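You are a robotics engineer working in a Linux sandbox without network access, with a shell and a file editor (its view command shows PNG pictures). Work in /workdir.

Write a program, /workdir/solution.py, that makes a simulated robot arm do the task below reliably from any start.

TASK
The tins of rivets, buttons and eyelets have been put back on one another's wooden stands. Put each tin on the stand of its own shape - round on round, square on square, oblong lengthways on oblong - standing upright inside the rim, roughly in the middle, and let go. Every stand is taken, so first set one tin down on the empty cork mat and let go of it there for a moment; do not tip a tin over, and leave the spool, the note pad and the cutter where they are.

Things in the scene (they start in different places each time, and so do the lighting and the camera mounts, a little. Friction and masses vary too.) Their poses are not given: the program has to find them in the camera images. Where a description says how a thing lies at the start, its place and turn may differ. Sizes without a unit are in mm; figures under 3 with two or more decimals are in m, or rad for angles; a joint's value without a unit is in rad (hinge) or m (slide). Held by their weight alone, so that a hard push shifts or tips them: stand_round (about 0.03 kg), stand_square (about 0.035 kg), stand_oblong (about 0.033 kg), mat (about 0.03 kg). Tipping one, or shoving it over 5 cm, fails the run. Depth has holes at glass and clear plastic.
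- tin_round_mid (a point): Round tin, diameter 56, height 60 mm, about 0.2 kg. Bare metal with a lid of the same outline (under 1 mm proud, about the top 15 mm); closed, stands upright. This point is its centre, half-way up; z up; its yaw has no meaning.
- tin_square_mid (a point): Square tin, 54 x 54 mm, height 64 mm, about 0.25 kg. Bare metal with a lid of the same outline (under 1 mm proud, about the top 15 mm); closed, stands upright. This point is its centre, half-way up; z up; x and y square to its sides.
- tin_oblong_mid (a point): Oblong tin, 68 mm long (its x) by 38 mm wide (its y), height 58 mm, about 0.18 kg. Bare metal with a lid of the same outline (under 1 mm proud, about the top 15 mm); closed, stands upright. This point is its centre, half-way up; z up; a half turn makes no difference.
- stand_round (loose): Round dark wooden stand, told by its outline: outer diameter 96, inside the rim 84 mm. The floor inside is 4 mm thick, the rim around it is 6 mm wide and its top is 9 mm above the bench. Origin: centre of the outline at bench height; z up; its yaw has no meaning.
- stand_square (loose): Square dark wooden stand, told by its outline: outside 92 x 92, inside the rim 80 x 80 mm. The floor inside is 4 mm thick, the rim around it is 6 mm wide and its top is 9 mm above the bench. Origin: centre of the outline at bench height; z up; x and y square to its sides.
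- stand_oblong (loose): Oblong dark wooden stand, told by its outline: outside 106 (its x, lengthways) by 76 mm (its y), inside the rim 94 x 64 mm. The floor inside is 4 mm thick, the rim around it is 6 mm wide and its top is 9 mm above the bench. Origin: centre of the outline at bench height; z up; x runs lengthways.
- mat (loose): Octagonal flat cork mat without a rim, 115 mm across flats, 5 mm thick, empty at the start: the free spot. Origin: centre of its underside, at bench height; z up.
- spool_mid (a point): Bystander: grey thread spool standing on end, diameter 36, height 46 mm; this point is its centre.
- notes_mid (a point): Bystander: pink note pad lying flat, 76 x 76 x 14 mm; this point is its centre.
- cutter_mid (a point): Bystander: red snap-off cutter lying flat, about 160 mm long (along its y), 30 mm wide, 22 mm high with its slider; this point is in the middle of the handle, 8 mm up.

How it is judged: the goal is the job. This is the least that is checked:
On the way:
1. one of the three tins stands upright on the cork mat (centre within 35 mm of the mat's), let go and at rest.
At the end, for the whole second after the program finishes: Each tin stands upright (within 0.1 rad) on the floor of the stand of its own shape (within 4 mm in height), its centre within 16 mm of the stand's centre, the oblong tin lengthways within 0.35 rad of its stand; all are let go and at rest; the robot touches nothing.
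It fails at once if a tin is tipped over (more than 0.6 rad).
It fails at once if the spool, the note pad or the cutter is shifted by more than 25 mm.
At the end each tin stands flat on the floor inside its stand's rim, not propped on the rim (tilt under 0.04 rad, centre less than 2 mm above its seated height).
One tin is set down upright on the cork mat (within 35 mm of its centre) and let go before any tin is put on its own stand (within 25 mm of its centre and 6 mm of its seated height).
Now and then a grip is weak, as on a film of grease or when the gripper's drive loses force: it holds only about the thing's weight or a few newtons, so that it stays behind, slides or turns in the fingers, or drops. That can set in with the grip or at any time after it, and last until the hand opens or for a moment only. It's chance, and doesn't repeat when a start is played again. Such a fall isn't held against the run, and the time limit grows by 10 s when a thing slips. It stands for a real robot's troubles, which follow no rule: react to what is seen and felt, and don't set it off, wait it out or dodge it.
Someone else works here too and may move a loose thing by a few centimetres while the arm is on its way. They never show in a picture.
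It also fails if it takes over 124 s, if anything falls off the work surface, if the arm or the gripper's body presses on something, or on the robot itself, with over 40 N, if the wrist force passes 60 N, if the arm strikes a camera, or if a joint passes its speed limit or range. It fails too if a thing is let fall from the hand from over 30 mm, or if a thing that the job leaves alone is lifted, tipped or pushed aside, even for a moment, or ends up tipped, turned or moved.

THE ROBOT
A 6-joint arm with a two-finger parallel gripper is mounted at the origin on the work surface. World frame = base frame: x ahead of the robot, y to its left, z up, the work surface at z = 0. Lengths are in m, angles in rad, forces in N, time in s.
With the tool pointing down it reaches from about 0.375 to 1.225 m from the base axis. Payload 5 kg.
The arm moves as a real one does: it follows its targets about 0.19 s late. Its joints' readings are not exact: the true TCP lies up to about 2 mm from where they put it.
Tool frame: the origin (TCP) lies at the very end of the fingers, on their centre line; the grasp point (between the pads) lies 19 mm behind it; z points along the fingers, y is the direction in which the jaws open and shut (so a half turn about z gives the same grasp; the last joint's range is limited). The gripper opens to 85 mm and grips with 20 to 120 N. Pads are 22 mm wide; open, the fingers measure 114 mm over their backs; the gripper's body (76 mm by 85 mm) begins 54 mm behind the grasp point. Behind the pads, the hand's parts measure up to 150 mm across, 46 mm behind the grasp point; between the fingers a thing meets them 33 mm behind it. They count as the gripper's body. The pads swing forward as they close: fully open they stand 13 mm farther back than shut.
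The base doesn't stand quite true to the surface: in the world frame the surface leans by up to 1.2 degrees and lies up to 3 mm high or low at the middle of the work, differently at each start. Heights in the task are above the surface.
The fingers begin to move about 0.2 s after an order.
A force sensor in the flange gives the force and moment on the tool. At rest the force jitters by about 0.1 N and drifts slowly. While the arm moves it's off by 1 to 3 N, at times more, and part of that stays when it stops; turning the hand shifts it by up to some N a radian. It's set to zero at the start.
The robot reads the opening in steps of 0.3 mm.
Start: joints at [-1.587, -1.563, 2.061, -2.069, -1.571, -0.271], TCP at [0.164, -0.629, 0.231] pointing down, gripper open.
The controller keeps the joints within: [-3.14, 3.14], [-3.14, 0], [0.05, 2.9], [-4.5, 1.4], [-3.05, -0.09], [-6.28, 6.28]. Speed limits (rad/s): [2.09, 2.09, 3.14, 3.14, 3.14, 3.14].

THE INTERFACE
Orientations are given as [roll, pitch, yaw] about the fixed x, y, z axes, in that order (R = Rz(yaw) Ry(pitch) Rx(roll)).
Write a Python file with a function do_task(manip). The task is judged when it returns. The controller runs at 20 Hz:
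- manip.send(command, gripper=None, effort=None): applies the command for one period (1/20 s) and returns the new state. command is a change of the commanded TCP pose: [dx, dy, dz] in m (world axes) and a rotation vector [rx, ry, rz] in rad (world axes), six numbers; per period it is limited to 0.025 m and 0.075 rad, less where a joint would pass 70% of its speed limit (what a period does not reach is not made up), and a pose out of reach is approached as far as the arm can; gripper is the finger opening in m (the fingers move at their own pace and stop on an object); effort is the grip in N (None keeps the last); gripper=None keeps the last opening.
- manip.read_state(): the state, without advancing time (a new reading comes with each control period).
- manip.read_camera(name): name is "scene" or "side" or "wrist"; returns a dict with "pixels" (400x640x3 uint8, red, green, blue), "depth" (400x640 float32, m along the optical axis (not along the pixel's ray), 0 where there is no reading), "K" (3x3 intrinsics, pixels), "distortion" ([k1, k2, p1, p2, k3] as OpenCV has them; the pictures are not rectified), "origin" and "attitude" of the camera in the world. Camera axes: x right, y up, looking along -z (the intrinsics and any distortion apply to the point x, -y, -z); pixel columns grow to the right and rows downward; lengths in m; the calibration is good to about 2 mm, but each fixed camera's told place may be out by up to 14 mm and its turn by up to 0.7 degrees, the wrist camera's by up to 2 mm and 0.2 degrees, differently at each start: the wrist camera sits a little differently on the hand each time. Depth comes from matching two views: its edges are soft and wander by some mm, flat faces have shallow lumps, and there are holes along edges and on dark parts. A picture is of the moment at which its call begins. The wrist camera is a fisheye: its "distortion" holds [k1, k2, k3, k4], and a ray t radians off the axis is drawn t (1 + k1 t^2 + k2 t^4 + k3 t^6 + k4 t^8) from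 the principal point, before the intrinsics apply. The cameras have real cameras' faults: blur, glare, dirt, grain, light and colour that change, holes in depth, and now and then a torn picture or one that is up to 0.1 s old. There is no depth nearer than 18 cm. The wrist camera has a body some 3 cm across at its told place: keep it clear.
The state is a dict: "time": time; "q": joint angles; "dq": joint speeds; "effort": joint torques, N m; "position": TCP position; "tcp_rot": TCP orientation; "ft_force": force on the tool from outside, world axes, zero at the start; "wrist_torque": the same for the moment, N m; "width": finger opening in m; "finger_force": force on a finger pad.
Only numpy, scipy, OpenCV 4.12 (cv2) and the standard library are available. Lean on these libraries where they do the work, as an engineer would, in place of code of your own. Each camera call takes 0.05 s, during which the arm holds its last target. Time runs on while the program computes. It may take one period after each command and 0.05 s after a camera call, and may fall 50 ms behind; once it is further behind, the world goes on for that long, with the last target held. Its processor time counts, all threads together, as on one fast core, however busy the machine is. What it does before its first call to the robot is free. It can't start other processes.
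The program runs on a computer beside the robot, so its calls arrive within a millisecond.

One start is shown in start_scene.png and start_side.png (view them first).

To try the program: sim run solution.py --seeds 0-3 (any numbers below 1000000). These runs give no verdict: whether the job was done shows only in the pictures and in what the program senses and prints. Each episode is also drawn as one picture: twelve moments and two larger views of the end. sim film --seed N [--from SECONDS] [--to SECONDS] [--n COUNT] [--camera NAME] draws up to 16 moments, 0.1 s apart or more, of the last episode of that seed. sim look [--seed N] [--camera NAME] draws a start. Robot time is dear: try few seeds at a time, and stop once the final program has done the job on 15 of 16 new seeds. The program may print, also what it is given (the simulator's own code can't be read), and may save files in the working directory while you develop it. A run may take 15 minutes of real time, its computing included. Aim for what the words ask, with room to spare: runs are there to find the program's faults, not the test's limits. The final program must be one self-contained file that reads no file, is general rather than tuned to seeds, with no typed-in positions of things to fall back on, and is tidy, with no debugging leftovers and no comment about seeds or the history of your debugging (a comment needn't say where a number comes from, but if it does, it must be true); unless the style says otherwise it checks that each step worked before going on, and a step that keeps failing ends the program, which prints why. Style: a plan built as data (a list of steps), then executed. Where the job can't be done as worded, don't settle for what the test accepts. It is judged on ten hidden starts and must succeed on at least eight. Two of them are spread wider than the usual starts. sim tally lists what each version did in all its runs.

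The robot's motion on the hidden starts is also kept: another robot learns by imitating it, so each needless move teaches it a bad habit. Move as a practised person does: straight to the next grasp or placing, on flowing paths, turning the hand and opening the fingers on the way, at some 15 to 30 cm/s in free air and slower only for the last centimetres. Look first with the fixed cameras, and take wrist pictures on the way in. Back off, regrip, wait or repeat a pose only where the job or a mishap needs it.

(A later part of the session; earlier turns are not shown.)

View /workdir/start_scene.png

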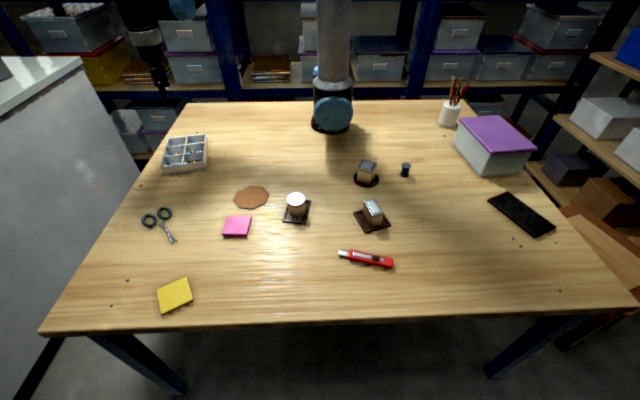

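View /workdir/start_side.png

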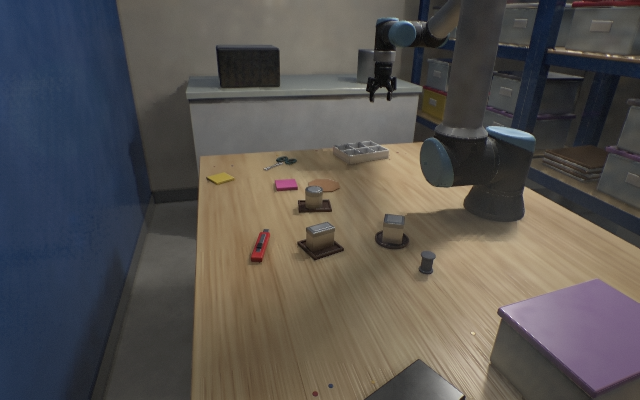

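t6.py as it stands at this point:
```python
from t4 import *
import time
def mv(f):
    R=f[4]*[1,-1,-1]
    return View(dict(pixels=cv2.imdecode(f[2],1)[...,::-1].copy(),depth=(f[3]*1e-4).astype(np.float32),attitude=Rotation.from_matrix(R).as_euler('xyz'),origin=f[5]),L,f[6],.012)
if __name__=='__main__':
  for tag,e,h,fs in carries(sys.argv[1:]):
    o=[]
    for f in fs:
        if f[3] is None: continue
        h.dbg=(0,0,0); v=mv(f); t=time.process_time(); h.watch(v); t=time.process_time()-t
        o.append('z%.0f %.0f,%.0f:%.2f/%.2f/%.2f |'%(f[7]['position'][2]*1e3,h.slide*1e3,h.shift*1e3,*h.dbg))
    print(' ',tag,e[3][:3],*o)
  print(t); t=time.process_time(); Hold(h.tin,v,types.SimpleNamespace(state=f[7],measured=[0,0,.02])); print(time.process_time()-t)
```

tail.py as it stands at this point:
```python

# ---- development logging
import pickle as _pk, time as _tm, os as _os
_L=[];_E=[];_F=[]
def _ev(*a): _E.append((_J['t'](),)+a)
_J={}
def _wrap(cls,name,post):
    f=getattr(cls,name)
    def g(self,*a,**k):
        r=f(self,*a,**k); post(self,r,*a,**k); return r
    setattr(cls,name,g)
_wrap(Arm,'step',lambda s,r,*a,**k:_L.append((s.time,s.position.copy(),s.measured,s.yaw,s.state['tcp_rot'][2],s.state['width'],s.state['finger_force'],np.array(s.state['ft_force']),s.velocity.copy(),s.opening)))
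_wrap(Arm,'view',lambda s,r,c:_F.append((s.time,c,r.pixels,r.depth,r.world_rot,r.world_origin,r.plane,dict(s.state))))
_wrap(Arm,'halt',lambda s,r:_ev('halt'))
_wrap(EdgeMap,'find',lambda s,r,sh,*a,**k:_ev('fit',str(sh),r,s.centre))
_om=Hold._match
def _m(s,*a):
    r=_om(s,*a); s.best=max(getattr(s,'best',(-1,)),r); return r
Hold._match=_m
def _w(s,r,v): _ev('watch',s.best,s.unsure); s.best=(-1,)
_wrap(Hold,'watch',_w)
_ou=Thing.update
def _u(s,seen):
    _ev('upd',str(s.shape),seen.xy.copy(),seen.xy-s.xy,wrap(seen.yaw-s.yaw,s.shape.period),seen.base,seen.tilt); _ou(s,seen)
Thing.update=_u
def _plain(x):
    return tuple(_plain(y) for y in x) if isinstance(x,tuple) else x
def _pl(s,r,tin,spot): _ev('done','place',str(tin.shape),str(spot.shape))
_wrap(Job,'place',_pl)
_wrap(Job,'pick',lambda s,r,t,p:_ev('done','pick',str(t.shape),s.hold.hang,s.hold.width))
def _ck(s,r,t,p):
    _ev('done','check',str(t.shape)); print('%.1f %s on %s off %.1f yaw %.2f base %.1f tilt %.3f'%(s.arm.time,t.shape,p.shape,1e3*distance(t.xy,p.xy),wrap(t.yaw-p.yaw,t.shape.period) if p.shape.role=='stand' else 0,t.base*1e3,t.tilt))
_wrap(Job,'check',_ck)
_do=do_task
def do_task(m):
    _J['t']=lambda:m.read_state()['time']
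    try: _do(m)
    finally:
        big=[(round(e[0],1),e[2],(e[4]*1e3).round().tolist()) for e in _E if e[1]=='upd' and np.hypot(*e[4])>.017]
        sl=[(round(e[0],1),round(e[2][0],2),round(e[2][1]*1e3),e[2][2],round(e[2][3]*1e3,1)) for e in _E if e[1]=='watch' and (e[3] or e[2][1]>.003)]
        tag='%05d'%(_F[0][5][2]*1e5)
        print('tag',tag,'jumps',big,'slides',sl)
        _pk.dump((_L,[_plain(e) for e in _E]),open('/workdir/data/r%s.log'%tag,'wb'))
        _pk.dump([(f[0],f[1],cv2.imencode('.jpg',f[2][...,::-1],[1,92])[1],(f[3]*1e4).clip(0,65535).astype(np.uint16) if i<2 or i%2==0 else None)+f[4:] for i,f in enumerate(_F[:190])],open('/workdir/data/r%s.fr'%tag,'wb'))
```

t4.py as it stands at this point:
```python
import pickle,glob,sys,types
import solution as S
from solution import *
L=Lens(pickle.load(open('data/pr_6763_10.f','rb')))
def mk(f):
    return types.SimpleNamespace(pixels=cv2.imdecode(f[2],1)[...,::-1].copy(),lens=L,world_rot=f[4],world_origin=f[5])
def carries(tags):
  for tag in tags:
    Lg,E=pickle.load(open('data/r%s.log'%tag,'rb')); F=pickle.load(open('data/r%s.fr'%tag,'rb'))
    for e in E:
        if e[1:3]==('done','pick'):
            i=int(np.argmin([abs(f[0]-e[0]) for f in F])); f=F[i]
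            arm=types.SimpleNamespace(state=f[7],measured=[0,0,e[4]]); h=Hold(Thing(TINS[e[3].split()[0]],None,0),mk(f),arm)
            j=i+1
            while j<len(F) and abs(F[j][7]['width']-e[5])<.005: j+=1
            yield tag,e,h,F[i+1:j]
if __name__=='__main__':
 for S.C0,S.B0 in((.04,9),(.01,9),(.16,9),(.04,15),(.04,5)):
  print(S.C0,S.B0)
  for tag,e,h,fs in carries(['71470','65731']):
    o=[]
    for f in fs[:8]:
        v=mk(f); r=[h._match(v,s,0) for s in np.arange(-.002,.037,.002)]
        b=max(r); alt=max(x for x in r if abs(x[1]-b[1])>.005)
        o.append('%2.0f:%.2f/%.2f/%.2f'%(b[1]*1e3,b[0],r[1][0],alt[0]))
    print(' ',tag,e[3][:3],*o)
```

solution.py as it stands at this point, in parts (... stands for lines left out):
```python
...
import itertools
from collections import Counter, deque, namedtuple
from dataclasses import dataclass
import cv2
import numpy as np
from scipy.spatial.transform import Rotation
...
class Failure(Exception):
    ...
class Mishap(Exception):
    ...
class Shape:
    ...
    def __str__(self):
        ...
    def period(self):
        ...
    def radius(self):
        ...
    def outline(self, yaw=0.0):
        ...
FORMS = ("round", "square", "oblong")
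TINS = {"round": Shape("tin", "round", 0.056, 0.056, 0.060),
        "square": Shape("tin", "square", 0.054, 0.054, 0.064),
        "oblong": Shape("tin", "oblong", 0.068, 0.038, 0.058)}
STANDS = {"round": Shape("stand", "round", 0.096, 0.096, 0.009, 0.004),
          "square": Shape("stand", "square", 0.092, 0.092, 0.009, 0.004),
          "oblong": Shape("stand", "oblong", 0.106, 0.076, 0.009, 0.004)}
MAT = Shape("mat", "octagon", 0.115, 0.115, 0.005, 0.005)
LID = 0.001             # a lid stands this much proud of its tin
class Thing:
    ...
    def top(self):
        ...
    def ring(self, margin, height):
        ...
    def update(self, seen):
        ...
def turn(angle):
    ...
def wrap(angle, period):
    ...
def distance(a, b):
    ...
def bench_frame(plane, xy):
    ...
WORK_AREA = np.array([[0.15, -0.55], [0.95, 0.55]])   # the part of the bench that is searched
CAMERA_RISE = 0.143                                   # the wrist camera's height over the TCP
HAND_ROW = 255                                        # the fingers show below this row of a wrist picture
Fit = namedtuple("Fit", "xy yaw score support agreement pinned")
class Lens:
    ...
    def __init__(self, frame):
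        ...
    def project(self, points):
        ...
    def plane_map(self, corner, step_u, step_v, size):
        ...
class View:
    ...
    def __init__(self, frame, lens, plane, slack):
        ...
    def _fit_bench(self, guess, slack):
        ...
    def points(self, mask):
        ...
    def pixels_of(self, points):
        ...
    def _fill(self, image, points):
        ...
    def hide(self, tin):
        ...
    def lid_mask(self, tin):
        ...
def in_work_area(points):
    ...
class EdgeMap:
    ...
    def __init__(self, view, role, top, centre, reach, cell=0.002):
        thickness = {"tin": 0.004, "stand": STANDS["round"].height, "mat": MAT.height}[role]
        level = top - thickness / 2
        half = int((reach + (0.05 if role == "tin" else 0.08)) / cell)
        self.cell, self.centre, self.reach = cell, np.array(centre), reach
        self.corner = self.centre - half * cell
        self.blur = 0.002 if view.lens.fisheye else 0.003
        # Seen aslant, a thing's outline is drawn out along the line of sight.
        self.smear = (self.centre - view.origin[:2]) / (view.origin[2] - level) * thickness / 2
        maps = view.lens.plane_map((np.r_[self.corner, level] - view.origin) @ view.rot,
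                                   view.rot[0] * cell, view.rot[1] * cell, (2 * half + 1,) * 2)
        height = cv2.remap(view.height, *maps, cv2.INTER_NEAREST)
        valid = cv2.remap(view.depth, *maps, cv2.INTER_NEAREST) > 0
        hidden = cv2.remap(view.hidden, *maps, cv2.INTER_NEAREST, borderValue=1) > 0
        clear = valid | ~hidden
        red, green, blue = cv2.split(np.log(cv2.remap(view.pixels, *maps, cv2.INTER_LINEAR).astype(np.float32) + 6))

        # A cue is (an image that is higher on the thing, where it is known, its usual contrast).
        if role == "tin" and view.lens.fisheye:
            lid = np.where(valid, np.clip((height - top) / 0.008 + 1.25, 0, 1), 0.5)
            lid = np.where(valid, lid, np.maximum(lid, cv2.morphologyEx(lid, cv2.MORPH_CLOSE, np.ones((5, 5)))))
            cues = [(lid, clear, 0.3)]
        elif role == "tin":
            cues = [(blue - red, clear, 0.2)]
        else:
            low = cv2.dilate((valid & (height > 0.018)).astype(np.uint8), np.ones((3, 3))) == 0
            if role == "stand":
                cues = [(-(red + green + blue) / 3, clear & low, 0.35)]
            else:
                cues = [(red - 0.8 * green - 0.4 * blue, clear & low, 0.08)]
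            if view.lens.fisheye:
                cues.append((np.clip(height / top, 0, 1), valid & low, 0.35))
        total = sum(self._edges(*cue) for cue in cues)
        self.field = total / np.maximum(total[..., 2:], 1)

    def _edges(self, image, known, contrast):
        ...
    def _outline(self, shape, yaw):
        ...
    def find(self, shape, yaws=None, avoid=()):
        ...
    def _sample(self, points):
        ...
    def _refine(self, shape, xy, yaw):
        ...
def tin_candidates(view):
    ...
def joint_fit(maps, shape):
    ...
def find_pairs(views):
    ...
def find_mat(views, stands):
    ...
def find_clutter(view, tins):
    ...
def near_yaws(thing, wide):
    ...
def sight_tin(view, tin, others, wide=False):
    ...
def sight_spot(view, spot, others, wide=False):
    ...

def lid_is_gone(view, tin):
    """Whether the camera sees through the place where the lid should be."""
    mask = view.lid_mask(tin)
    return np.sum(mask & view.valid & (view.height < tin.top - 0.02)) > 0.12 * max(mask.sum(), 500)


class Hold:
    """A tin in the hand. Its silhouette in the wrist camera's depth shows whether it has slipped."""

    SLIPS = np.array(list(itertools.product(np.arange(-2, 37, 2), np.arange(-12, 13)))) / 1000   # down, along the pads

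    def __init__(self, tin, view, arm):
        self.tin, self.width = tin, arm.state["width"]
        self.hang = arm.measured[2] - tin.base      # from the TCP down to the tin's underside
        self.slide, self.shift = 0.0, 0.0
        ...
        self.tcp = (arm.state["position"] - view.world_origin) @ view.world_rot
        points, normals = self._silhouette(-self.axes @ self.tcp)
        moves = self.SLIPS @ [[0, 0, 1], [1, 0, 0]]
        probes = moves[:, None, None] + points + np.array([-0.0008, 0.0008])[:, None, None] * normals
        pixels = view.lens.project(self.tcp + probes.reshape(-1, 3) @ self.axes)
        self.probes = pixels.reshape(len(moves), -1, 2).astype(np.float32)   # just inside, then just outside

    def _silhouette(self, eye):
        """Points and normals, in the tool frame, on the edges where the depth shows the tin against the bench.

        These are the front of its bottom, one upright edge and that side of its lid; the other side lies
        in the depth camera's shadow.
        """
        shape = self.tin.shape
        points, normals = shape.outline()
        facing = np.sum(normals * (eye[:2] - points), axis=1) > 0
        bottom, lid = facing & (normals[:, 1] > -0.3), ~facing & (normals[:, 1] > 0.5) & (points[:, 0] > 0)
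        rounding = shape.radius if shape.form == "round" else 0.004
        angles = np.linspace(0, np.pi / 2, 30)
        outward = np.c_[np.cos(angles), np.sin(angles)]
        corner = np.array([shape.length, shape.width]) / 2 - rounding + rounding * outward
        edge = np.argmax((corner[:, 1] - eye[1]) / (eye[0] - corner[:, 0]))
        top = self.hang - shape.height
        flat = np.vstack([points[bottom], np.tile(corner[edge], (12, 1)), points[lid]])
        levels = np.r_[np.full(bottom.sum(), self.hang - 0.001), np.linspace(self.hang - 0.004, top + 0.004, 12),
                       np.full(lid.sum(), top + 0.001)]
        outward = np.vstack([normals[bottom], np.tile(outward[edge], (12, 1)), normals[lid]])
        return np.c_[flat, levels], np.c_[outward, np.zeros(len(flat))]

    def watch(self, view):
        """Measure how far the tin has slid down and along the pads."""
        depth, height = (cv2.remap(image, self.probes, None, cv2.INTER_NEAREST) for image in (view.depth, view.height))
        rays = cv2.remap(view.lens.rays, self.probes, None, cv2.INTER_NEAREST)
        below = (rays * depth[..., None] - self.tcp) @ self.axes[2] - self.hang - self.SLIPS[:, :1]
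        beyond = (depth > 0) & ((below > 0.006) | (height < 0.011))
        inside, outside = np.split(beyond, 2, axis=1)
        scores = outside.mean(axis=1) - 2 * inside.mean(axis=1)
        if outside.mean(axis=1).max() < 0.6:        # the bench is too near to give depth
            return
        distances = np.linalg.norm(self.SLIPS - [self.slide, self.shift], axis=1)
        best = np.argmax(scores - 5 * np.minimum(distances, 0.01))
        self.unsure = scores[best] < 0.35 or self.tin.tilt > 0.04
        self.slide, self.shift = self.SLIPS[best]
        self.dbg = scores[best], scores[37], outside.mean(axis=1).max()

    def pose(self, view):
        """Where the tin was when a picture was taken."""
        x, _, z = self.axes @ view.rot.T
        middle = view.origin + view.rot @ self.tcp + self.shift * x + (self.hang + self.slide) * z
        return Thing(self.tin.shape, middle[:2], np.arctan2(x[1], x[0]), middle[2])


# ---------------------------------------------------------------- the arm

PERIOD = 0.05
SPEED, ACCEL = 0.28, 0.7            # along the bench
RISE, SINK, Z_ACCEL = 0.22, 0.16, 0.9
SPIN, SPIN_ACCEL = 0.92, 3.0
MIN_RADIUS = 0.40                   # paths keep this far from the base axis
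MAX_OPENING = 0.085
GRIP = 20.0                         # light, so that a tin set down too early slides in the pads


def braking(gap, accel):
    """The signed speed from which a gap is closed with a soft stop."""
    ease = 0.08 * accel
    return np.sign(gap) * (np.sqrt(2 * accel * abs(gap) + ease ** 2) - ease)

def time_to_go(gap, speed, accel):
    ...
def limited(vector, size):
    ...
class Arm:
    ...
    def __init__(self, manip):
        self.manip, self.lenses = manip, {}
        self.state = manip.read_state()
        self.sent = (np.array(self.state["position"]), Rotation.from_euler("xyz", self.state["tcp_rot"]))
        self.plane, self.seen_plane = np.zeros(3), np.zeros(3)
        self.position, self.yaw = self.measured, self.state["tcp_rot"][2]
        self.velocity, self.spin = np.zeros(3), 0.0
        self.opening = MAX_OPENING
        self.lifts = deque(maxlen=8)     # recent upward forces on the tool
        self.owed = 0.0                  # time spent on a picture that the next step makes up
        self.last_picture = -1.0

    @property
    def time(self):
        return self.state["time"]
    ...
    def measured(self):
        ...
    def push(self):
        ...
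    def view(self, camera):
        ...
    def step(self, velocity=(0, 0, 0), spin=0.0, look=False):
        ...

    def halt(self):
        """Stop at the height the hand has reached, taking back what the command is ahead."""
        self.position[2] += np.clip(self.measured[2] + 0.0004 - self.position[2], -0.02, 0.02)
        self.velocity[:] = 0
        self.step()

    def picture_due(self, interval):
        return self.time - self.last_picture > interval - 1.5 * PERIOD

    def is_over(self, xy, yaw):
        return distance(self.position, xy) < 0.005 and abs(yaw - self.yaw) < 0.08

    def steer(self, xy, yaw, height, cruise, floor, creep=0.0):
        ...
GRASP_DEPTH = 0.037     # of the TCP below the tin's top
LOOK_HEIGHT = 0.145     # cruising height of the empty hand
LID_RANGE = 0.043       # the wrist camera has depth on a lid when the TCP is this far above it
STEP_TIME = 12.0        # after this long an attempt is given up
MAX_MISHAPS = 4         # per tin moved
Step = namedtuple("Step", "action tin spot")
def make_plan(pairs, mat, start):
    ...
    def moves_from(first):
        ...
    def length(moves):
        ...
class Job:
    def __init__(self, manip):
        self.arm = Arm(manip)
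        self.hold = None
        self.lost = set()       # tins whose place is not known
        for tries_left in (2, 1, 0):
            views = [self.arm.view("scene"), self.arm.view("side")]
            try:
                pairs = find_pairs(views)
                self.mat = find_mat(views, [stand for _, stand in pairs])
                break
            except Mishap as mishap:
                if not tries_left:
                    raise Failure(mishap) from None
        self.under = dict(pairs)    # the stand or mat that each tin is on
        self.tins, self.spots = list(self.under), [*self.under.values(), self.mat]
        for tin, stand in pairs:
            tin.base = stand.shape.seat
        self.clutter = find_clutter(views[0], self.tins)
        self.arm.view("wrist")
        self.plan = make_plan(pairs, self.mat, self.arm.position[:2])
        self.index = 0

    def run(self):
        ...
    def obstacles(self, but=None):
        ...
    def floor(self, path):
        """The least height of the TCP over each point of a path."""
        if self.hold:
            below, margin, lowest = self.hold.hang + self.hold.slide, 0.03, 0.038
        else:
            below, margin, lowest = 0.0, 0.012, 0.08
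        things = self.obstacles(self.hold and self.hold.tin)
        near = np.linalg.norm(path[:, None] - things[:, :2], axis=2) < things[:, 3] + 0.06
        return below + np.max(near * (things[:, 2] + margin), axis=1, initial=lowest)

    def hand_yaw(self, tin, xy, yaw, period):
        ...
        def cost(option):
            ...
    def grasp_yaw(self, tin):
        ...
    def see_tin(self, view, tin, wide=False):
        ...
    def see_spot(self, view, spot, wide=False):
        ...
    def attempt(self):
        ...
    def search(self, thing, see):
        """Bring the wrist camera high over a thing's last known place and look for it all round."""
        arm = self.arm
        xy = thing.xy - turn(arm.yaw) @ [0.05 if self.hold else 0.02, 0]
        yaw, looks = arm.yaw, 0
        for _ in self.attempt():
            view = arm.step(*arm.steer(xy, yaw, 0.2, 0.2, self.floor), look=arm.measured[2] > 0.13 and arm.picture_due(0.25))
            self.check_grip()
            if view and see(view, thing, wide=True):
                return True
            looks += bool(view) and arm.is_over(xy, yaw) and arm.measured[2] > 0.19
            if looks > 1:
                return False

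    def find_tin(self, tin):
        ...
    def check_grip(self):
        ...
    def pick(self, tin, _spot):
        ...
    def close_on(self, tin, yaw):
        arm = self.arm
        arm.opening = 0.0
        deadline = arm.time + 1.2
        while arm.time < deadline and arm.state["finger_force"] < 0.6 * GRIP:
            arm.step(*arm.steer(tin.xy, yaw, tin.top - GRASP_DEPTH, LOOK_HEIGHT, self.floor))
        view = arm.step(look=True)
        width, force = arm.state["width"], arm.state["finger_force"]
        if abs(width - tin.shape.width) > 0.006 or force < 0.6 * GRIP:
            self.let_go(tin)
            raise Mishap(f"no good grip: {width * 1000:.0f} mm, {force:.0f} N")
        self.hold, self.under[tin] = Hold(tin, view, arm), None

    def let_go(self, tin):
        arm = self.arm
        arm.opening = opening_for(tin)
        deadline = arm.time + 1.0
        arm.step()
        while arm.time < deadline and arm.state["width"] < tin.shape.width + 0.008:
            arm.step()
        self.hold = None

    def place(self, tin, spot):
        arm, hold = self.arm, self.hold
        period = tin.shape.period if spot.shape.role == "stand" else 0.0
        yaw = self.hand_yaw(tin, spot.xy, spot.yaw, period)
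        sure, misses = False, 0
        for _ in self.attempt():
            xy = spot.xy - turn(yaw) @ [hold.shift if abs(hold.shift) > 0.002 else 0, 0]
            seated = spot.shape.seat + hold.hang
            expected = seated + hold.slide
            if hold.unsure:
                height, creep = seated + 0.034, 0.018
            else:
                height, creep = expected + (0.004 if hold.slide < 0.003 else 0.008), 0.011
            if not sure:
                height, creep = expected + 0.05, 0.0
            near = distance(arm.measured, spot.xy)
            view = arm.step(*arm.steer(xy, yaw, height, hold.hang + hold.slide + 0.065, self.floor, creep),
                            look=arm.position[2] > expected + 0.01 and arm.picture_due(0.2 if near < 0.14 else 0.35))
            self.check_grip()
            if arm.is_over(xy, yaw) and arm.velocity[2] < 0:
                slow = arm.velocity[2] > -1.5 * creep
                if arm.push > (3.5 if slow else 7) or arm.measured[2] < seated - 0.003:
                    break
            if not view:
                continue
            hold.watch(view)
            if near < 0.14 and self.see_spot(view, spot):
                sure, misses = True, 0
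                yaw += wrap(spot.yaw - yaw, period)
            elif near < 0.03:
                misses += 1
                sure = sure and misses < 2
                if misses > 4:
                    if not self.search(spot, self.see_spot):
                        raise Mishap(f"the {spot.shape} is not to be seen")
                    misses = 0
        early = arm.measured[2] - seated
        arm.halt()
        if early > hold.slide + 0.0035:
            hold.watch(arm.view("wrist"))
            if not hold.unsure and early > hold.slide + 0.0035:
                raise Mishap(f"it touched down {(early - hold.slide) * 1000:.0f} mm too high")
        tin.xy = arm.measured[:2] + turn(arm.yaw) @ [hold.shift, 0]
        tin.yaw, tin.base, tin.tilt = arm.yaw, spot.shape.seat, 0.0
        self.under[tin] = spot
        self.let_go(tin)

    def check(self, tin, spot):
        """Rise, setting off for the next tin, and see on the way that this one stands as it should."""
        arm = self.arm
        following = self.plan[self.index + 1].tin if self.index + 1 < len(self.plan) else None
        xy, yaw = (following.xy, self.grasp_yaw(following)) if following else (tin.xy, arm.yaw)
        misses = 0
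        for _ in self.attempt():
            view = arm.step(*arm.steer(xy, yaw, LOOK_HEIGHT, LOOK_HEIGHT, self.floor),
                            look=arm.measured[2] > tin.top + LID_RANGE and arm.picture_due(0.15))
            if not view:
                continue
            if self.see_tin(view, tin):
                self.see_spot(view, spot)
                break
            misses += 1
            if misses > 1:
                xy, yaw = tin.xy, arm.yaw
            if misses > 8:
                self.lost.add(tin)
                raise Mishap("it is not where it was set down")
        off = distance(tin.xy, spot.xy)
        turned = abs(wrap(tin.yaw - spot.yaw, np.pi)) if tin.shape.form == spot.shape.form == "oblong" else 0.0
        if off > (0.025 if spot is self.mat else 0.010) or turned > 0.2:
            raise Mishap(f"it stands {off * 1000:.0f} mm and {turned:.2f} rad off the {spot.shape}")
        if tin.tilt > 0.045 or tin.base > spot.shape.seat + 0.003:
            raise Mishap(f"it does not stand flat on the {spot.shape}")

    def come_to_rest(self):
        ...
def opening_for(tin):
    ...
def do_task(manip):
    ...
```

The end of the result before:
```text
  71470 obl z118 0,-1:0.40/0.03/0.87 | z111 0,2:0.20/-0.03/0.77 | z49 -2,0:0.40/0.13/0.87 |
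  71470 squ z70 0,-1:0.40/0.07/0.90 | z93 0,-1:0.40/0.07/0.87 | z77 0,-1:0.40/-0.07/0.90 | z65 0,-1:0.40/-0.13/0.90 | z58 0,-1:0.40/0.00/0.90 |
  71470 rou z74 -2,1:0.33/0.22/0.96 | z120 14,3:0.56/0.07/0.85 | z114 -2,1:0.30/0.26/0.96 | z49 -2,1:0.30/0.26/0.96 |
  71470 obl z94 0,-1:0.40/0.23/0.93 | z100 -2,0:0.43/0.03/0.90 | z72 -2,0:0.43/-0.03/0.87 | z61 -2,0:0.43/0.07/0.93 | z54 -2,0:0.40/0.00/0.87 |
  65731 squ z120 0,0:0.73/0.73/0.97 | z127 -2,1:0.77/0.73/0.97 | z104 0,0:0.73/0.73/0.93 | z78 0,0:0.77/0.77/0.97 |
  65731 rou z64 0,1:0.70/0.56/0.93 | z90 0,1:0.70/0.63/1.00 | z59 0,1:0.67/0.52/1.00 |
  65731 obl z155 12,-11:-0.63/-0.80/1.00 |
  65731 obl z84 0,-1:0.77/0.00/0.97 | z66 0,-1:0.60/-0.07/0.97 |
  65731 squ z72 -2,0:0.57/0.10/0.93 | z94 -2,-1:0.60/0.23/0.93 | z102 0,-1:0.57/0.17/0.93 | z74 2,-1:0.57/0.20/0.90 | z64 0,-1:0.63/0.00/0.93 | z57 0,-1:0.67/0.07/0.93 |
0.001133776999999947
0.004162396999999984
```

```bash
cd /workdir; cat > t7.py <<'E'
from t6 import *
np.set_printoptions(suppress=True,precision=1,linewidth=220)
for tag,e,h,fs in carries(sys.argv[1:]):
    F=pickle.load(open('data/r%s.fr'%tag,'rb')); ref=F[int(np.argmin([abs(f[0]-e[0]) for f in F]))]
    p,n=h._silhouette(-h.axes@h.tcp); ts=np.arange(-6,6.1,.25)
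    px=L.project(h.tcp+(p[:,None]+ts[:,None]*1e-3*n[:,None]).reshape(-1,3)@h.axes).reshape(len(p),-1,2).astype(np.float32)
    print(tag,e[3])
    for f in ([ref]+fs)[:5]:
        if f[3] is None: continue
        d=cv2.remap(f[3],px,None,0)>0
        print('  ref' if f is ref else '     ',' '.join('%4.1f'%ts[r.argmax()] if r.any() else '   .' for r in d))
E
python3 t7.py 71470 65731
```

```text
71470 oblong tin
  ref    .    .    .    .    .    .    .    .    .    .    .    .    .    .    .    .    .    .    .    .    .    .    .    .    .  2.2  4.8    .    .    .
      -0.8 -0.8 -0.8 -0.2 -0.2 -0.2 -0.8 -0.8 -0.2 -0.2 -0.8 -0.5  1.5  1.8  1.8  2.0  1.8  1.8  1.5  1.8  2.2  2.5  3.0  3.2  2.8  2.5  4.8    .    .    .
      -0.8 -0.2 -0.8 -0.2 -0.8  0.0  2.5    .    .    .    .  5.8  2.0  1.8  1.8  1.8  1.8  2.0  2.0  2.0  2.2  2.0  3.2  3.2  2.5  2.2  5.2    .    .    .
71470 square tin
      -1.0 -0.5 -1.0 -1.0 -1.0 -0.5 -1.0 -0.5 -0.5 -0.5 -0.5 -0.5  1.8  1.8  1.5  1.8  1.5  2.0  1.5  1.8  1.8  2.0  2.8  2.5  2.0  2.2    .    .    .    .
      -1.0 -0.5 -0.5 -0.5 -0.5 -1.0 -0.5 -0.5 -1.0 -1.0 -0.5 -0.8  1.8  1.5  1.8  1.8  1.5  2.0  1.5  1.8  1.8  1.5  2.5  3.0  2.0  2.2    .    .    .    .
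71470 round tin
       0.0 -0.2  0.5  0.2  1.2  1.2  1.8  1.2  0.5  0.2  1.5  2.0  2.0  1.5  2.0  1.8  1.5  2.2  2.2  2.5  3.8    .    .    .    .    .    .
       0.0 -0.2    .  4.0  5.2  3.5  2.8  1.2    .  0.2  1.8  2.0  2.0  1.5  1.8  1.5  2.5  2.2  2.5  2.5  3.8  6.0    .    .    .    .    .
71470 oblong tin
  ref    .    .    .    .    .    .    .    .    .    .    .    .    .    .    .    .    .    .    .    .    .    .    .    .    .  3.0  4.8    .    .    .
      -0.8 -0.5 -0.8 -0.2 -0.2 -0.2 -0.2 -0.2 -0.8 -0.8 -0.8 -0.2  0.8  1.2  1.5  1.5  1.5  1.5  1.5  1.5  1.0  2.2  2.8  2.8  1.5  2.0  4.8    .    .    .
      -0.8 -0.5 -0.2 -0.2 -0.2 -0.8 -0.8 -0.8 -0.8 -0.2 -0.2 -0.5  1.5  1.2  1.5  1.5  1.5  1.5  2.5  1.5  1.0  2.2  3.2  4.5  2.0  1.8  4.8    .    .    .
65731 square tin
  ref    .    .    .    .    .    .    .    .    .    .    .    .    .    .    .  0.2  0.0  0.0  0.0    .  4.8  3.2  1.2  1.2  0.0  0.0    .    .    .    .
      -0.2  0.2 -0.2  0.2  0.2  0.2  0.2  0.2  0.0  0.0  0.2  0.5  0.5  0.0  0.5  0.2  0.0  0.5  0.5  0.5  0.2  1.5  1.0  1.0 -0.8 -0.5    .    .    .    .
       3.2 -0.2  0.2 -0.2 -0.2  0.2 -0.2 -0.2  0.2  0.2  0.0  0.5  0.5  0.0  0.5  0.5  0.2  0.2  0.5  0.0  0.2  1.2  1.2  1.0 -0.8 -0.2    .    .    .    .
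65731 round tin
       1.0  1.0  0.2  0.5  0.5  0.5  0.5  0.5  1.5  0.8  0.2  1.0  0.5  0.5  0.5  0.5  0.8  1.0  1.0  1.0  4.5  5.2    .    .    .    .    .
       1.0  0.8  0.5  0.5  0.5  0.5  0.5  0.5  1.5  0.8  0.8  1.0  1.0  0.5  0.5  0.5  0.5  1.0  1.0  1.0  4.0  5.0    .    .    .    .    .
65731 oblong tin
  ref    .    .    .    .    .    .    .    .    .    .    .    .    .    .    .    .    .    .    .    .    .    .    .    .  2.5  2.2  3.2    .    .    .
      -5.5 -6.0 -6.0 -6.0 -6.0 -6.0 -6.0 -6.0 -6.0 -6.0 -6.0 -6.0 -6.0 -6.0 -6.0 -6.0 -6.0 -6.0 -6.0 -6.0 -6.0 -6.0 -5.8 -6.0 -6.0 -6.0  0.2  4.5    .    .
65731 oblong tin
  ref    .    .    .    .    .    .    .    .    .    .    .    .    .    .    .    .    .    .    .    .    .    .    .    .  1.5  1.0  3.5    .    .    .
      -1.2 -0.8 -1.2 -0.8 -1.2 -1.5 -1.5 -1.5 -1.5 -1.5 -1.0 -1.5 -0.2  0.0  0.2 -0.2 -0.2  0.2  0.0  0.0  0.0  0.5  1.2  1.5  0.2  0.5  3.2    .    .    .
      -1.2  0.0 -0.8 -1.2 -1.2 -1.5 -1.5 -1.5 -1.5 -1.5 -1.0  2.0  0.2  0.0  0.2 -0.2  0.2  0.0  2.0  0.0 -0.2  1.0  1.2  1.5  0.2  0.5  3.2    .    .    .
65731 square tin
      -0.5 -1.0 -1.0 -1.0 -0.5 -1.0  3.0 -1.0 -1.0 -1.2 -1.0 -1.2 -0.2  0.2  0.0  0.0  0.0  0.5  0.5  0.0  0.2  1.0  1.5  1.2  0.5  1.0    .    .    .    .
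      -0.5 -1.0 -0.5 -0.5 -0.5 -1.0 -1.0 -1.5 -1.5 -1.2 -1.0 -1.2 -0.2  0.2  0.0  0.5  0.0  0.0  0.5  0.2  0.2  0.8  1.0  1.2  0.5  1.2    .    .    .    .
```

```bash
cd /workdir; cat > t8.py <<'E'
from t6 import *
np.set_printoptions(suppress=True,precision=1,linewidth=220)
for fn in sorted(glob.glob('data/st_*')):
    s,fr=pickle.load(open(fn,'rb')); f=fr[4]; v=View(f,L,np.zeros(3),.04)
    tool=Rotation.from_euler('xyz',s['tcp_rot']).as_matrix(); ax=tool.T@v.world_rot; tcp=(s['position']-v.world_origin)@v.world_rot
    ys=np.arange(-6,6,.1); o=[]
    for x in (-10,-7,-4,-1,2,5,8,11):
        px=L.project(tcp+np.c_[ys*0+x,ys-s['width']*500,ys*0-13]*1e-3@ax).astype(np.float32)[None]
        d=cv2.remap(v.depth,px,None,0)[0]>0; o.append(ys[d.argmax()] if d.any() else np.nan)
    print(fr[0]['origin'][2].round(4),np.array(o))
E
python3 t8.py; cat > t9.py <<'E'
from t6 import *
for t in ('6763','6946','7147'):
    g=lambda i:pickle.load(open('data/pr_%s_%d.f'%(t,i),'rb')); f=g(37); v=View(f,L,np.zeros(3),.04)
    tin=Thing(TINS['round' if t=='7147' else 'square'],None,0)
    h=Hold(tin,v,types.SimpleNamespace(state=f['s'],measured=[0,0,f['s']['position'][2]-v.plane@np.r_[f['s']['position'][:2],1]-.004]))
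    p,n=h._silhouette(-h.axes@h.tcp); ts=np.arange(-6,6.1,.25)
    px=L.project(h.tcp+(p[:,None]+ts[:,None]*1e-3*n[:,None]).reshape(-1,3)@h.axes).reshape(len(p),-1,2).astype(np.float32)
    for i in(40,42): print(t,' '.join('%4.1f'%ts[r.argmax()] if r.any() else '   .' for r in cv2.remap(g(i)['depth'],px,None,0)>0))
E
python3 t9.py
```

```text
0.7147 [ 2.5  2.3  2.5  1.9  2.5  2.3 -6.  -6. ]
0.6573 [-0.1  0.5  0.3  0.5  0.3  0.1 -6.  -6. ]
0.691 [ 1.8  2.   1.8  2.3  1.8  1.9 -6.  -6. ]
0.7034 [ 1.4  2.3  1.8  1.6  1.4  1.9 -6.  -6. ]
0.6946 [ 2.2  2.   2.5  2.3  2.1  2.3  2.4 -6. ]
0.6948 [ 1.8  1.6  1.8  2.3  2.1  1.9  2.1 -6. ]
0.6763 [ 0.7  0.9  1.   1.2  1.   1.2 -6.  -6. ]
0.6975 [ 2.2  2.   2.1  1.9  1.7  1.9 -6.  -6. ]
0.6639 [ 0.7  1.2  0.7  0.9  1.   0.9 -5.8 -6. ]
0.6947 [ 2.6  2.4  2.2  2.7  2.1  2.6 -6.  -6. ]
0.6725 [ 2.5  2.7  2.1  2.3  2.5  2.3 -6.  -6. ]
0.6872 [ 0.7  0.9  0.3  0.5  0.7  0.5 -6.  -6. ]
6763  3.2  3.8  3.2  3.8  3.2  3.8  3.8  3.2  3.8  3.8  3.8  3.8  3.5  3.2  3.8  3.5  3.5  3.8  4.2  3.8  4.8  5.0  5.2  4.0  2.5  3.2    .    .    .    .
6763  3.8  3.2  3.8  3.2  3.8  3.8  3.2  3.8  3.8  3.2  3.5  3.5  3.5  3.2  3.8  3.8  3.5  3.8  3.8  3.8  4.8  5.0  5.0  4.0  1.0  4.0    .    .    .    .
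6946  3.0  3.2  3.0  3.5  3.5  3.5  3.0  3.0  3.5  3.0  3.0  3.2  4.5  4.8  4.5  4.5  4.5  4.0  4.5  4.2  4.5  5.8  5.5  5.0  2.0  3.2    .    .    .    .
6946  3.0  3.0  3.0  3.0  3.5  3.5  3.0  3.5  3.5  3.0  3.5  3.2  4.5  4.8  4.5  4.8  4.5  4.0  4.5  4.5  4.5  5.2  5.5  5.0  2.5  2.5    .    .    .    .
7147  2.8  2.8  3.5  3.0  3.8  3.8  4.0  4.0  3.5  2.8  3.5  3.5  3.5  3.5  3.5  3.5  4.0  4.8  5.0  5.0  5.0  5.8    .    .    .    .    .
7147  2.5  3.0  3.0  3.0  3.2  3.8  3.2  4.0  3.5  2.8  3.5  3.8  3.8  3.8  3.5    .    .    .  5.2  5.0  5.0    .    .    .    .    .    .
```

```bash
cd /workdir; python3 - <<'E'
s=open('solution.py').read()
def rep(a,b,n=1):
    global s
    assert s.count(a)>=1,a
    s=s.replace(a,b)
rep('''class Hold:''','''def hand_in_view(view, state):
    """The tool's axes (as rows) and the TCP in the wrist camera's frame, from a picture taken at rest.

    The camera's sideways mounting error is read off the open hand: the inner edge of the left pad's tip.
    """
    axes = Rotation.from_euler("xyz", state["tcp_rot"]).as_matrix().T @ view.world_rot
    tcp = (state["position"] - view.world_origin) @ view.world_rot
    errors = np.linspace(-0.004, 0.005, 91)
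    x, y = np.meshgrid(np.linspace(-0.010, 0.005, 8), errors - state["width"] / 2)
    tip = np.dstack([x, y, np.full_like(x, -0.013)])
    pixels = view.lens.project(tcp + tip.reshape(-1, 3) @ axes).reshape(*x.shape, 2).astype(np.float32)
    beyond = cv2.remap(view.depth, pixels, None, cv2.INTER_NEAREST) > 0
    edges = errors[np.argmax(beyond, axis=0)[beyond.any(axis=0)]]
    return axes, tcp + (np.percentile(edges, 35) if len(edges) else 0.0) * axes[1]


class Hold:''')
a=s.index("    SLIPS = np.array"); b=s.index("    def _silhouette")
s=s[:a]+'''    SLIPS = np.array(list(itertools.product(np.arange(0, 37, 2), np.arange(-12, 12.1, 0.5)))) / 1000   # down, along

    def __init__(self, tin, arm):
        self.tin, self.width = tin, arm.state["width"]
        self.hang = arm.measured[2] - tin.base      # from the TCP down to the tin's underside
        self.slide, self.shift = 0.0, 0.0           # how far it has slipped down and along the pads
        self.unsure = tin.tilt > 0.04               # how it hangs is not known
        self.axes, self.tcp = arm.hand
        points, normals = self._silhouette(-self.axes @ self.tcp)
        moves = self.SLIPS @ [[0, 0, 1], [1, 0, 0]]
        probes = moves[:, None, None] + points + np.array([-0.0006, 0.0006])[:, None, None] * normals
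        pixels = arm.lenses["wrist"].project(self.tcp + probes.reshape(-1, 3) @ self.axes)
        self.probes = pixels.reshape(len(moves), -1, 2).astype(np.float32)   # just inside, then just outside

'''+s[b:]
a=s.index("        top = self.hang - shape.height\n"); b=s.index("    def pose(self, view)")
s=s[:a]+'''        top = self.hang - shape.height
        lid_points = points[lid] + LID / 2 * normals[lid]
        lid_points = np.vstack([lid_points, (lid_points[1:] + lid_points[:-1]) / 2])
        levels = np.linspace(self.hang - 0.004, top + 0.004, 12)
        upright = corner[edge] + (levels < top + 0.015)[:, None] * LID * outward[edge]
        flat = np.vstack([points[bottom], upright, lid_points])
        levels = np.r_[np.full(bottom.sum(), self.hang - 0.001), levels, np.full(len(lid_points), top + 0.001)]
        outward = np.vstack([normals[bottom], np.tile(outward[edge], (12, 1)), normals[lid], normals[lid][1:]])
        return np.c_[flat, levels], np.c_[outward, np.zeros(len(flat))]

    def watch(self, view):
        """Measure how far the tin has slipped, if the bench behind it gives depth."""
        depth, height, rays = (cv2.remap(image, self.probes, None, cv2.INTER_NEAREST)
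                               for image in (view.depth, view.height, view.lens.rays))
        below = (rays * depth[..., None] - self.tcp) @ self.axes[2] - self.hang - self.SLIPS[:, :1]
        inside, outside = np.split((depth > 0) & ((below > 0.006) | (height < 0.011)), 2, axis=1)
        clear = outside.mean(axis=1).max()
        if clear < 0.65:
            return
        scores = outside.mean(axis=1) - 2 * inside.mean(axis=1)
        best = np.argmax(scores - 15 * np.minimum(np.abs(self.SLIPS[:, 0] - self.slide), 0.008))
        self.unsure = scores[best] < 0.3 or self.tin.tilt > 0.04
        if scores[best] >= 0.3:
            self.slide, self.shift = self.SLIPS[best]

'''+s[b:]
rep("Hold(tin, view, arm), None","Hold(tin, arm), None")
rep("        view = arm.step(look=True)\n        width","        arm.step()\n        width")
rep('''        self.arm.view("wrist")
        self.plan''','''        self.plan''')
rep('''        self.last_picture = -1.0
''','''        self.last_picture = -1.0
        self.hand = hand_in_view(self.view("wrist"), self.state)
        self.plane = self.seen_plane
        self.position = self.measured
''')
rep("self.position, self.yaw = self.measured, self.state","self.yaw = self.state")
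# cue fusion
rep("self.field = total / np.maximum(total[..., 2:], 1)","self.field = np.dstack([total[..., :2] / np.maximum(np.hypot(total[..., :1], total[..., 1:2]), 1), total[..., 2] > 0])")
rep("look=arm.measured[2] > tin.top + LID_RANGE and arm.picture_due(0.15)","look=arm.measured[2] > tin.top + LID_RANGE - 0.014 and arm.picture_due(0.15)")
rep("0.03, 0.038","0.03, 0.044")
rep("hold.slide + 0.065","hold.slide + 0.07")
rep("expected + 0.05, 0.0","expected + 0.033, 0.0")
rep("seated + 0.034, 0.018","seated + 0.034, 0.013")
rep("0.008), 0.011","0.009), 0.010")
rep("            elif near < 0.03:\n","            elif near < 0.03 and (not sure or arm.measured[2] > 0.062):\n")
rep('''            self.check_grip()
            if arm.is_over(xy, yaw) and arm.velocity[2] < 0:
                slow = arm.velocity[2] > -1.5 * creep
                if arm.push > (3.5 if slow else 7) or arm.measured[2] < seated - 0.003:
                    break
''','''            self.check_grip()
            if arm.state["finger_force"] < WEAK_GRIP and distance(arm.position, tin.xy) < 0.01:
                self.put_back(tin)
            if arm.is_over(xy, yaw) and arm.has_landed(seated):
                break
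''')
rep('''    def picture_due''','''    def has_landed(self, height):
        """Whether what the hand is lowering has touched down, or must have, as it would at this height."""
        sinking = -self.velocity[2]
        return sinking > 0 and (self.push > (3.5 if sinking < 0.02 else 7) or self.measured[2] < height - 0.003)

    def picture_due''')
rep('''    def place(self, tin, spot):''','''    def put_back(self, tin):
        """Lower a tin again whose grip has faded as it was lifted."""
        arm, yaw, seated = self.arm, self.arm.yaw, tin.base + self.hold.hang
        for _ in self.attempt():
            arm.step(*arm.steer(tin.xy, yaw, seated + 0.012, seated + 0.012, lambda path: np.zeros(len(path)), 0.013))
            self.check_grip()
            if arm.has_landed(seated + 0.002):
                break
        arm.halt()
        self.let_go(tin)
        raise Mishap("the grip faded")

    def place(self, tin, spot):''')
rep("0.6 * GRIP","WEAK_GRIP")
rep('''GRIP = 20.0                         # light, so that a tin set down too early slides in the pads
''','''GRIP, WEAK_GRIP = 20.0, 13.0        # the force asked for, and the least that counts as a grip
''')
open('solution.py','w').write(s)
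t=open('tail.py').read()
a=t.index("_om=Hold"); b=t.index("_wrap(Hold,'watch'")
t=t[:a]+"def _w(s,r,v): _ev('watch',(0,s.slide,0,s.shift),s.unsure)\n"+t[b:]
t=t.replace("_F[0][5][2]","_F[1][5][2]").replace("if i<2 or","if i<3 or").replace("round(e[2][0],2),round(e[2][1]*1e3),e[2][2],","bool(e[3]),round(e[2][1]*1e3),").replace("round(e[2][3]*1e3,1)","float(round(e[2][3]*1e3,1))")
t=t.replace("_F[:190]","_F[:200]")
open('tail.py','w').write(t)
E
cat > t6.py <<'E'
import pickle,sys,types,time
from solution import *
L=Lens(pickle.load(open('data/pr_6763_10.f','rb')))
def mv(f):
    R=f[4]*[1,-1,-1]
    return View(dict(pixels=cv2.imdecode(f[2],1)[...,::-1].copy(),depth=(f[3]*1e-4).astype(np.float32),attitude=Rotation.from_matrix(R).as_euler('xyz'),origin=f[5]),L,f[6],.012)
if __name__=='__main__':
  for tag in sys.argv[1:]:
    Lg,E=pickle.load(open('data/r%s.log'%tag,'rb')); F=pickle.load(open('data/r%s.fr'%tag,'rb'))
    f=[f for f in F if f[1]=='wrist'][0]; hand=hand_in_view(mv(f),f[7])
    for e in E:
      if e[1:3]==('done','pick'):
        fs=[]
        for f in F:
            if f[0]>e[0]+.01:
                if abs(f[7]['width']-e[5])>.005: break
                if f[3] is not None: fs.append(mv(f))
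        o=[]
        for s in (0,4,6,10,20):
            t=time.process_time()
            h=Hold(Thing(TINS[e[3].split()[0]],None,0),types.SimpleNamespace(state={'width':0},measured=[0,0,e[4]-s*1e-3],hand=hand,lenses={'wrist':L})); t=time.process_time()-t
            r=[]
            for v in fs[:5]: h.watch(v); r.append('%.0f,%.0f%s'%(h.slide*1e3,h.shift*1e3,'?'*bool(h.unsure)))
            o.append('%d: '%s+' '.join(r))
        print(tag,e[3][:3],' | '.join(o))
  print(t)
E
OMP_NUM_THREADS=1 python3 t6.py 71470 65731
```

```text
71470 obl 0: 0,-0 0,-0 0,-0 | 4: 4,-0 4,-0 4,-0 | 6: 6,-0 6,-0 6,-0 | 10: 10,-0 10,-0 10,-0 | 20: 20,-0 20,-0 20,-0
71470 squ 0: 0,-0 0,-0 0,-0 0,-0 0,-0 | 4: 0,0 0,0 0,0 0,0 0,0 | 6: 2,0 2,0 2,0 2,0 2,0 | 10: 6,0 6,0 6,0 6,0 6,0 | 20: 16,0 16,0 16,0 16,0 16,0
71470 rou 0: 0,0 0,0 0,0 0,0 | 4: 2,0 4,0 4,0 4,0 | 6: 4,0 6,0 6,0 6,0 | 10: 8,0 10,0 10,0 10,0 | 20: 18,0 20,0 20,0 20,0
71470 obl 0: 2,-1 2,-1 2,-1 2,-1 2,-1 | 4: 6,-1 6,-1 6,-1 6,-1 6,-1 | 6: 8,-1 8,-1 8,-1 8,-1 8,-1 | 10: 12,-1 12,-1 12,-1 12,-1 12,-1 | 20: 22,-1 22,-1 22,-1 22,-1 22,-1
65731 squ 0: 0,0 0,0 0,0 0,0 | 4: 4,0 4,0 4,0 4,0 | 6: 6,0 6,0 6,0 6,0 | 10: 10,0 10,0 10,0 10,0 | 20: 20,0 20,0 20,0 20,0
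65731 rou 0: 2,0 2,0 2,0 | 4: 2,1 6,0 6,0 | 6: 4,1 8,0 8,0 | 10: 8,1 12,0 12,0 | 20: 18,1 22,0 22,0
65731 obl 0: 0,0? | 4: 0,0? | 6: 0,0? | 10: 0,0? | 20: 0,0?
65731 obl 0: 0,-1 0,-1 | 4: 0,0 0,0 | 6: 2,0 2,0 | 10: 6,0 6,0 | 20: 16,0 16,0
65731 squ 0: 0,-0 0,-1 0,-0 0,-1 0,-1 | 4: 0,0 0,0 0,0 0,0 0,0 | 6: 2,0 2,0 2,0 2,0 2,0 | 10: 6,0 6,0 6,0 6,0 6,0 | 20: 16,0 16,0 16,0 16,0 16,0
0.008982647000000066
```

```bash
cd /workdir; python3 - <<'E'
s=open('solution.py').read()
def rep(a,b,n=1):
    global s
    assert s.count(a)>=1,a
    s=s.replace(a,b)
rep("np.arange(0, 37, 2), np.arange(-12","np.arange(-6, 37, 2), np.arange(-12")
rep('''        self.unsure = tin.tilt > 0.04               # how it hangs is not known
''','''        self.reading = self.zero = None             # the latest slide as read, and what is read without one
        self.askew = tin.tilt > 0.04                # it may hang lower than it seems
        self.fits = True                            # its silhouette is that of an upright tin
''')
a=s.index("        clear = outside.mean"); b=s.index("    def pose(self, view)")
s=s[:a]+'''        if outside.mean(axis=1).max() < 0.65:
            return
        scores = outside.mean(axis=1) - 2 * inside.mean(axis=1)
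        best = np.argmax(scores - 15 * np.minimum(np.abs(self.SLIPS[:, 0] - (self.reading or 0.0)), 0.008))
        self.fits = scores[best] > 0.3
        if self.fits:
            self.reading, self.shift = self.SLIPS[best]
            if self.zero is None:
                self.zero = self.reading if self.reading < 0.003 else 0.0
            self.slide = max(self.reading - self.zero, 0.0)

    @property
    def unsure(self):
        return self.askew or not self.fits

    @property
    def leeway(self):
        """How much earlier than expected it may touch down."""
        return 0.034 - self.slide if self.unsure else 0.004 if self.slide < 0.003 else 0.009

'''+s[b:]
rep("return 0.034 - self.slide if self.unsure","return max(0.034 - self.slide, 0.009) if self.unsure")
a=s.index("            if hold.unsure:\n"); b=s.index("            near = distance(arm.measured, spot.xy)")
s=s[:a]+'''            if sure:
                height, creep = expected + hold.leeway, CREEP
            else:
                height, creep = expected + 0.035, 0.0
'''+s[b:]
a=s.index("        if early > hold.slide + 0.0035:"); b=s.index("        tin.xy = arm.measured[:2] + turn")
s=s[:a]+'''        if early > hold.leeway:
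            hold.askew = True
            raise Mishap(f"it touched down {early * 1000:.0f} mm too high")
'''+s[b:]
rep("early = arm.measured[2] - seated","early = arm.measured[2] - expected")
rep("np.zeros(len(path)), 0.013)","np.zeros(len(path)), CREEP)")
rep("SPIN, SPIN_ACCEL =","CREEP = 0.011                       # the arm is stiff and lags, so it must touch down this slowly\nSPIN, SPIN_ACCEL =")
open('solution.py','w').write(s)
E
cat solution.py tail.py > dev.py; sim run dev.py --seeds 2-9
```

```text
seed 2: ran (28.46 s, 0.41 s of it while the program computed)
  peaks (forces smoothed over 0.04 s; joint_speed as a share of its limit): {'wrist_N': 33.81, 'joint_speed': 0.36}; upsets: ['mat was moved 19 mm at 2.4 s']
  printed:
    9.2 oblong tin on mat off 0.2 yaw 0.00 base 5.0 tilt 0.017
    15.2 square tin on square stand off 0.7 yaw 0.00 base 4.0 tilt 0.011
    21.1 round tin on round stand off 0.7 yaw 0.00 base 3.8 tilt 0.004
    27.0 oblong tin on oblong stand off 0.8 yaw -0.01 base 4.0 tilt 0.003
    Each tin stands on its own stand.
    tag 69095 jumps [(5.4, 'mat', [11.0, -19.0]), (15.4, 'round tin', [-19.0, -2.0])] slides []
seed 3: ran (28.52 s, 0.33 s of it while the program computed)
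  peaks (forces smoothed over 0.04 s; joint_speed as a share of its limit): {'wrist_N': 35.87, 'joint_speed': 0.39}; upsets: ['mat was moved 25 mm at 1.6 s']
  printed:
    8.9 oblong tin on mat off 0.6 yaw 0.00 base 5.3 tilt 0.028
    15.7 square tin on square stand off 1.5 yaw 0.01 base 4.2 tilt 0.002
    21.1 round tin on round stand off 1.4 yaw 0.00 base 4.0 tilt 0.003
    27.1 oblong tin on oblong stand off 0.6 yaw 0.00 base 4.1 tilt 0.011
    Each tin stands on its own stand.
    tag 70339 jumps [(5.5, 'mat', [-13.0, 13.0])] slides []
seed 4: ran (28.43 s, 0.33 s of it while the program computed)
  peaks (forces smoothed over 0.04 s; joint_speed as a share of its limit): {'wrist_N': 24.46, 'joint_speed': 0.32}
  printed:
    8.1 oblong tin on mat off 1.2 yaw 0.00 base 5.2 tilt 0.004
    13.3 square tin on square stand off 0.2 yaw 0.01 base 4.3 tilt 0.003
    20.7 round tin on round stand off 1.0 yaw 0.00 base 4.1 tilt 0.002
    27.0 oblong tin on oblong stand off 0.5 yaw -0.00 base 4.3 tilt 0.003
    Each tin stands on its own stand.
    tag 69477 jumps [] slides [(15.7, False, 4, -0.5)]
seed 5: ran (28.72 s, 0.37 s of it while the program computed)
  peaks (forces smoothed over 0.04 s; joint_speed as a share of its limit): {'wrist_N': 40.04, 'joint_speed': 0.39}
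  printed:
    9.8 round tin on mat off 0.6 yaw 0.00 base 4.9 tilt 0.006
    16.0 oblong tin on oblong stand off 0.5 yaw -0.01 base 4.0 tilt 0.013
    22.0 square tin on square stand off 1.0 yaw -0.01 base 4.1 tilt 0.004
    27.3 round tin on round stand off 1.2 yaw 0.00 base 3.9 tilt 0.002
    Each tin stands on its own stand.
    tag 69460 jumps [] slides [(5.5, False, 4, -1.0)]
seed 6: ran (28.96 s, 0.21 s of it while the program computed)
  peaks (forces smoothed over 0.04 s; joint_speed as a share of its limit): {'wrist_N': 44.43, 'joint_speed': 0.31}
  printed:
    8.3 oblong tin on mat off 1.3 yaw 0.00 base 4.8 tilt 0.016
    13.5 square tin on square stand off 0.4 yaw -0.01 base 3.8 tilt 0.006
    15.5 s, place round tin: it slipped out of the fingers
    21.7 round tin on round stand off 1.6 yaw 0.00 base 3.7 tilt 0.005
    27.6 oblong tin on oblong stand off 0.8 yaw -0.00 base 3.8 tilt 0.000
    Each tin stands on its own stand.
    tag 69749 jumps [] slides []
seed 7: ran (29.31 s, 0.36 s of it while the program computed)
  peaks (forces smoothed over 0.04 s; joint_speed as a share of its limit): {'wrist_N': 31.31, 'joint_speed': 0.41}
  printed:
    10.4 round tin on mat off 0.4 yaw 0.00 base 4.6 tilt 0.001
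    16.8 oblong tin on oblong stand off 0.2 yaw -0.00 base 3.8 tilt 0.008
    21.9 square tin on square stand off 0.5 yaw -0.01 base 3.7 tilt 0.004
    27.9 round tin on round stand off 0.5 yaw 0.00 base 3.6 tilt 0.002
    Each tin stands on its own stand.
    tag 67633 jumps [] slides []
seed 8: ran (26.72 s, 0.37 s of it while the program computed)
  peaks (forces smoothed over 0.04 s; joint_speed as a share of its limit): {'wrist_N': 45.69, 'joint_speed': 0.34}; upsets: ['mat was moved 16 mm at 2.1 s']
  printed:
    8.4 oblong tin on mat off 0.3 yaw 0.00 base 5.1 tilt 0.007
    13.5 square tin on square stand off 0.4 yaw 0.01 base 4.2 tilt 0.010
    18.7 round tin on round stand off 0.5 yaw 0.00 base 3.9 tilt 0.003
    25.4 oblong tin on oblong stand off 0.5 yaw -0.02 base 4.1 tilt 0.006
    Each tin stands on its own stand.
    tag 66387 jumps [(5.5, 'mat', [4.0, 20.0])] slides []
seed 9: ran (25.81 s, 0.41 s of it while the program computed)
  peaks (forces smoothed over 0.04 s; joint_speed as a share of its limit): {'wrist_N': 32.87, 'joint_speed': 0.42}; upsets: ['mat was moved 22 mm at 2.7 s']
  printed:
    6.9 square tin on mat off 0.7 yaw 0.00 base 4.9 tilt 0.003
    13.6 round tin on round stand off 0.9 yaw 0.00 base 3.7 tilt 0.005
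    19.3 oblong tin on oblong stand off 3.6 yaw 0.00 base 4.0 tilt 0.028
    24.5 square tin on square stand off 1.0 yaw 0.00 base 3.9 tilt 0.003
    Each tin stands on its own stand.
    tag 67254 jumps [(4.3, 'mat', [-22.0, -18.0])] slides [(10.6, False, 4, -1.0), (10.8, False, 4, -1.0)]
seed 2 drawn, picture: /workdir/pics/film_28_2.png
seed 3 drawn, picture: /workdir/pics/film_28_3.png
seed 4 drawn, picture: /workdir/pics/film_28_4.png
seed 5 drawn, picture: /workdir/pics/film_28_5.png
seed 6 drawn, picture: /workdir/pics/film_28_6.png
seed 7 drawn, picture: /workdir/pics/film_28_7.png
seed 8 drawn, picture: /workdir/pics/film_28_8.png
seed 9 drawn, picture: /workdir/pics/film_28_9.png
8 run
```

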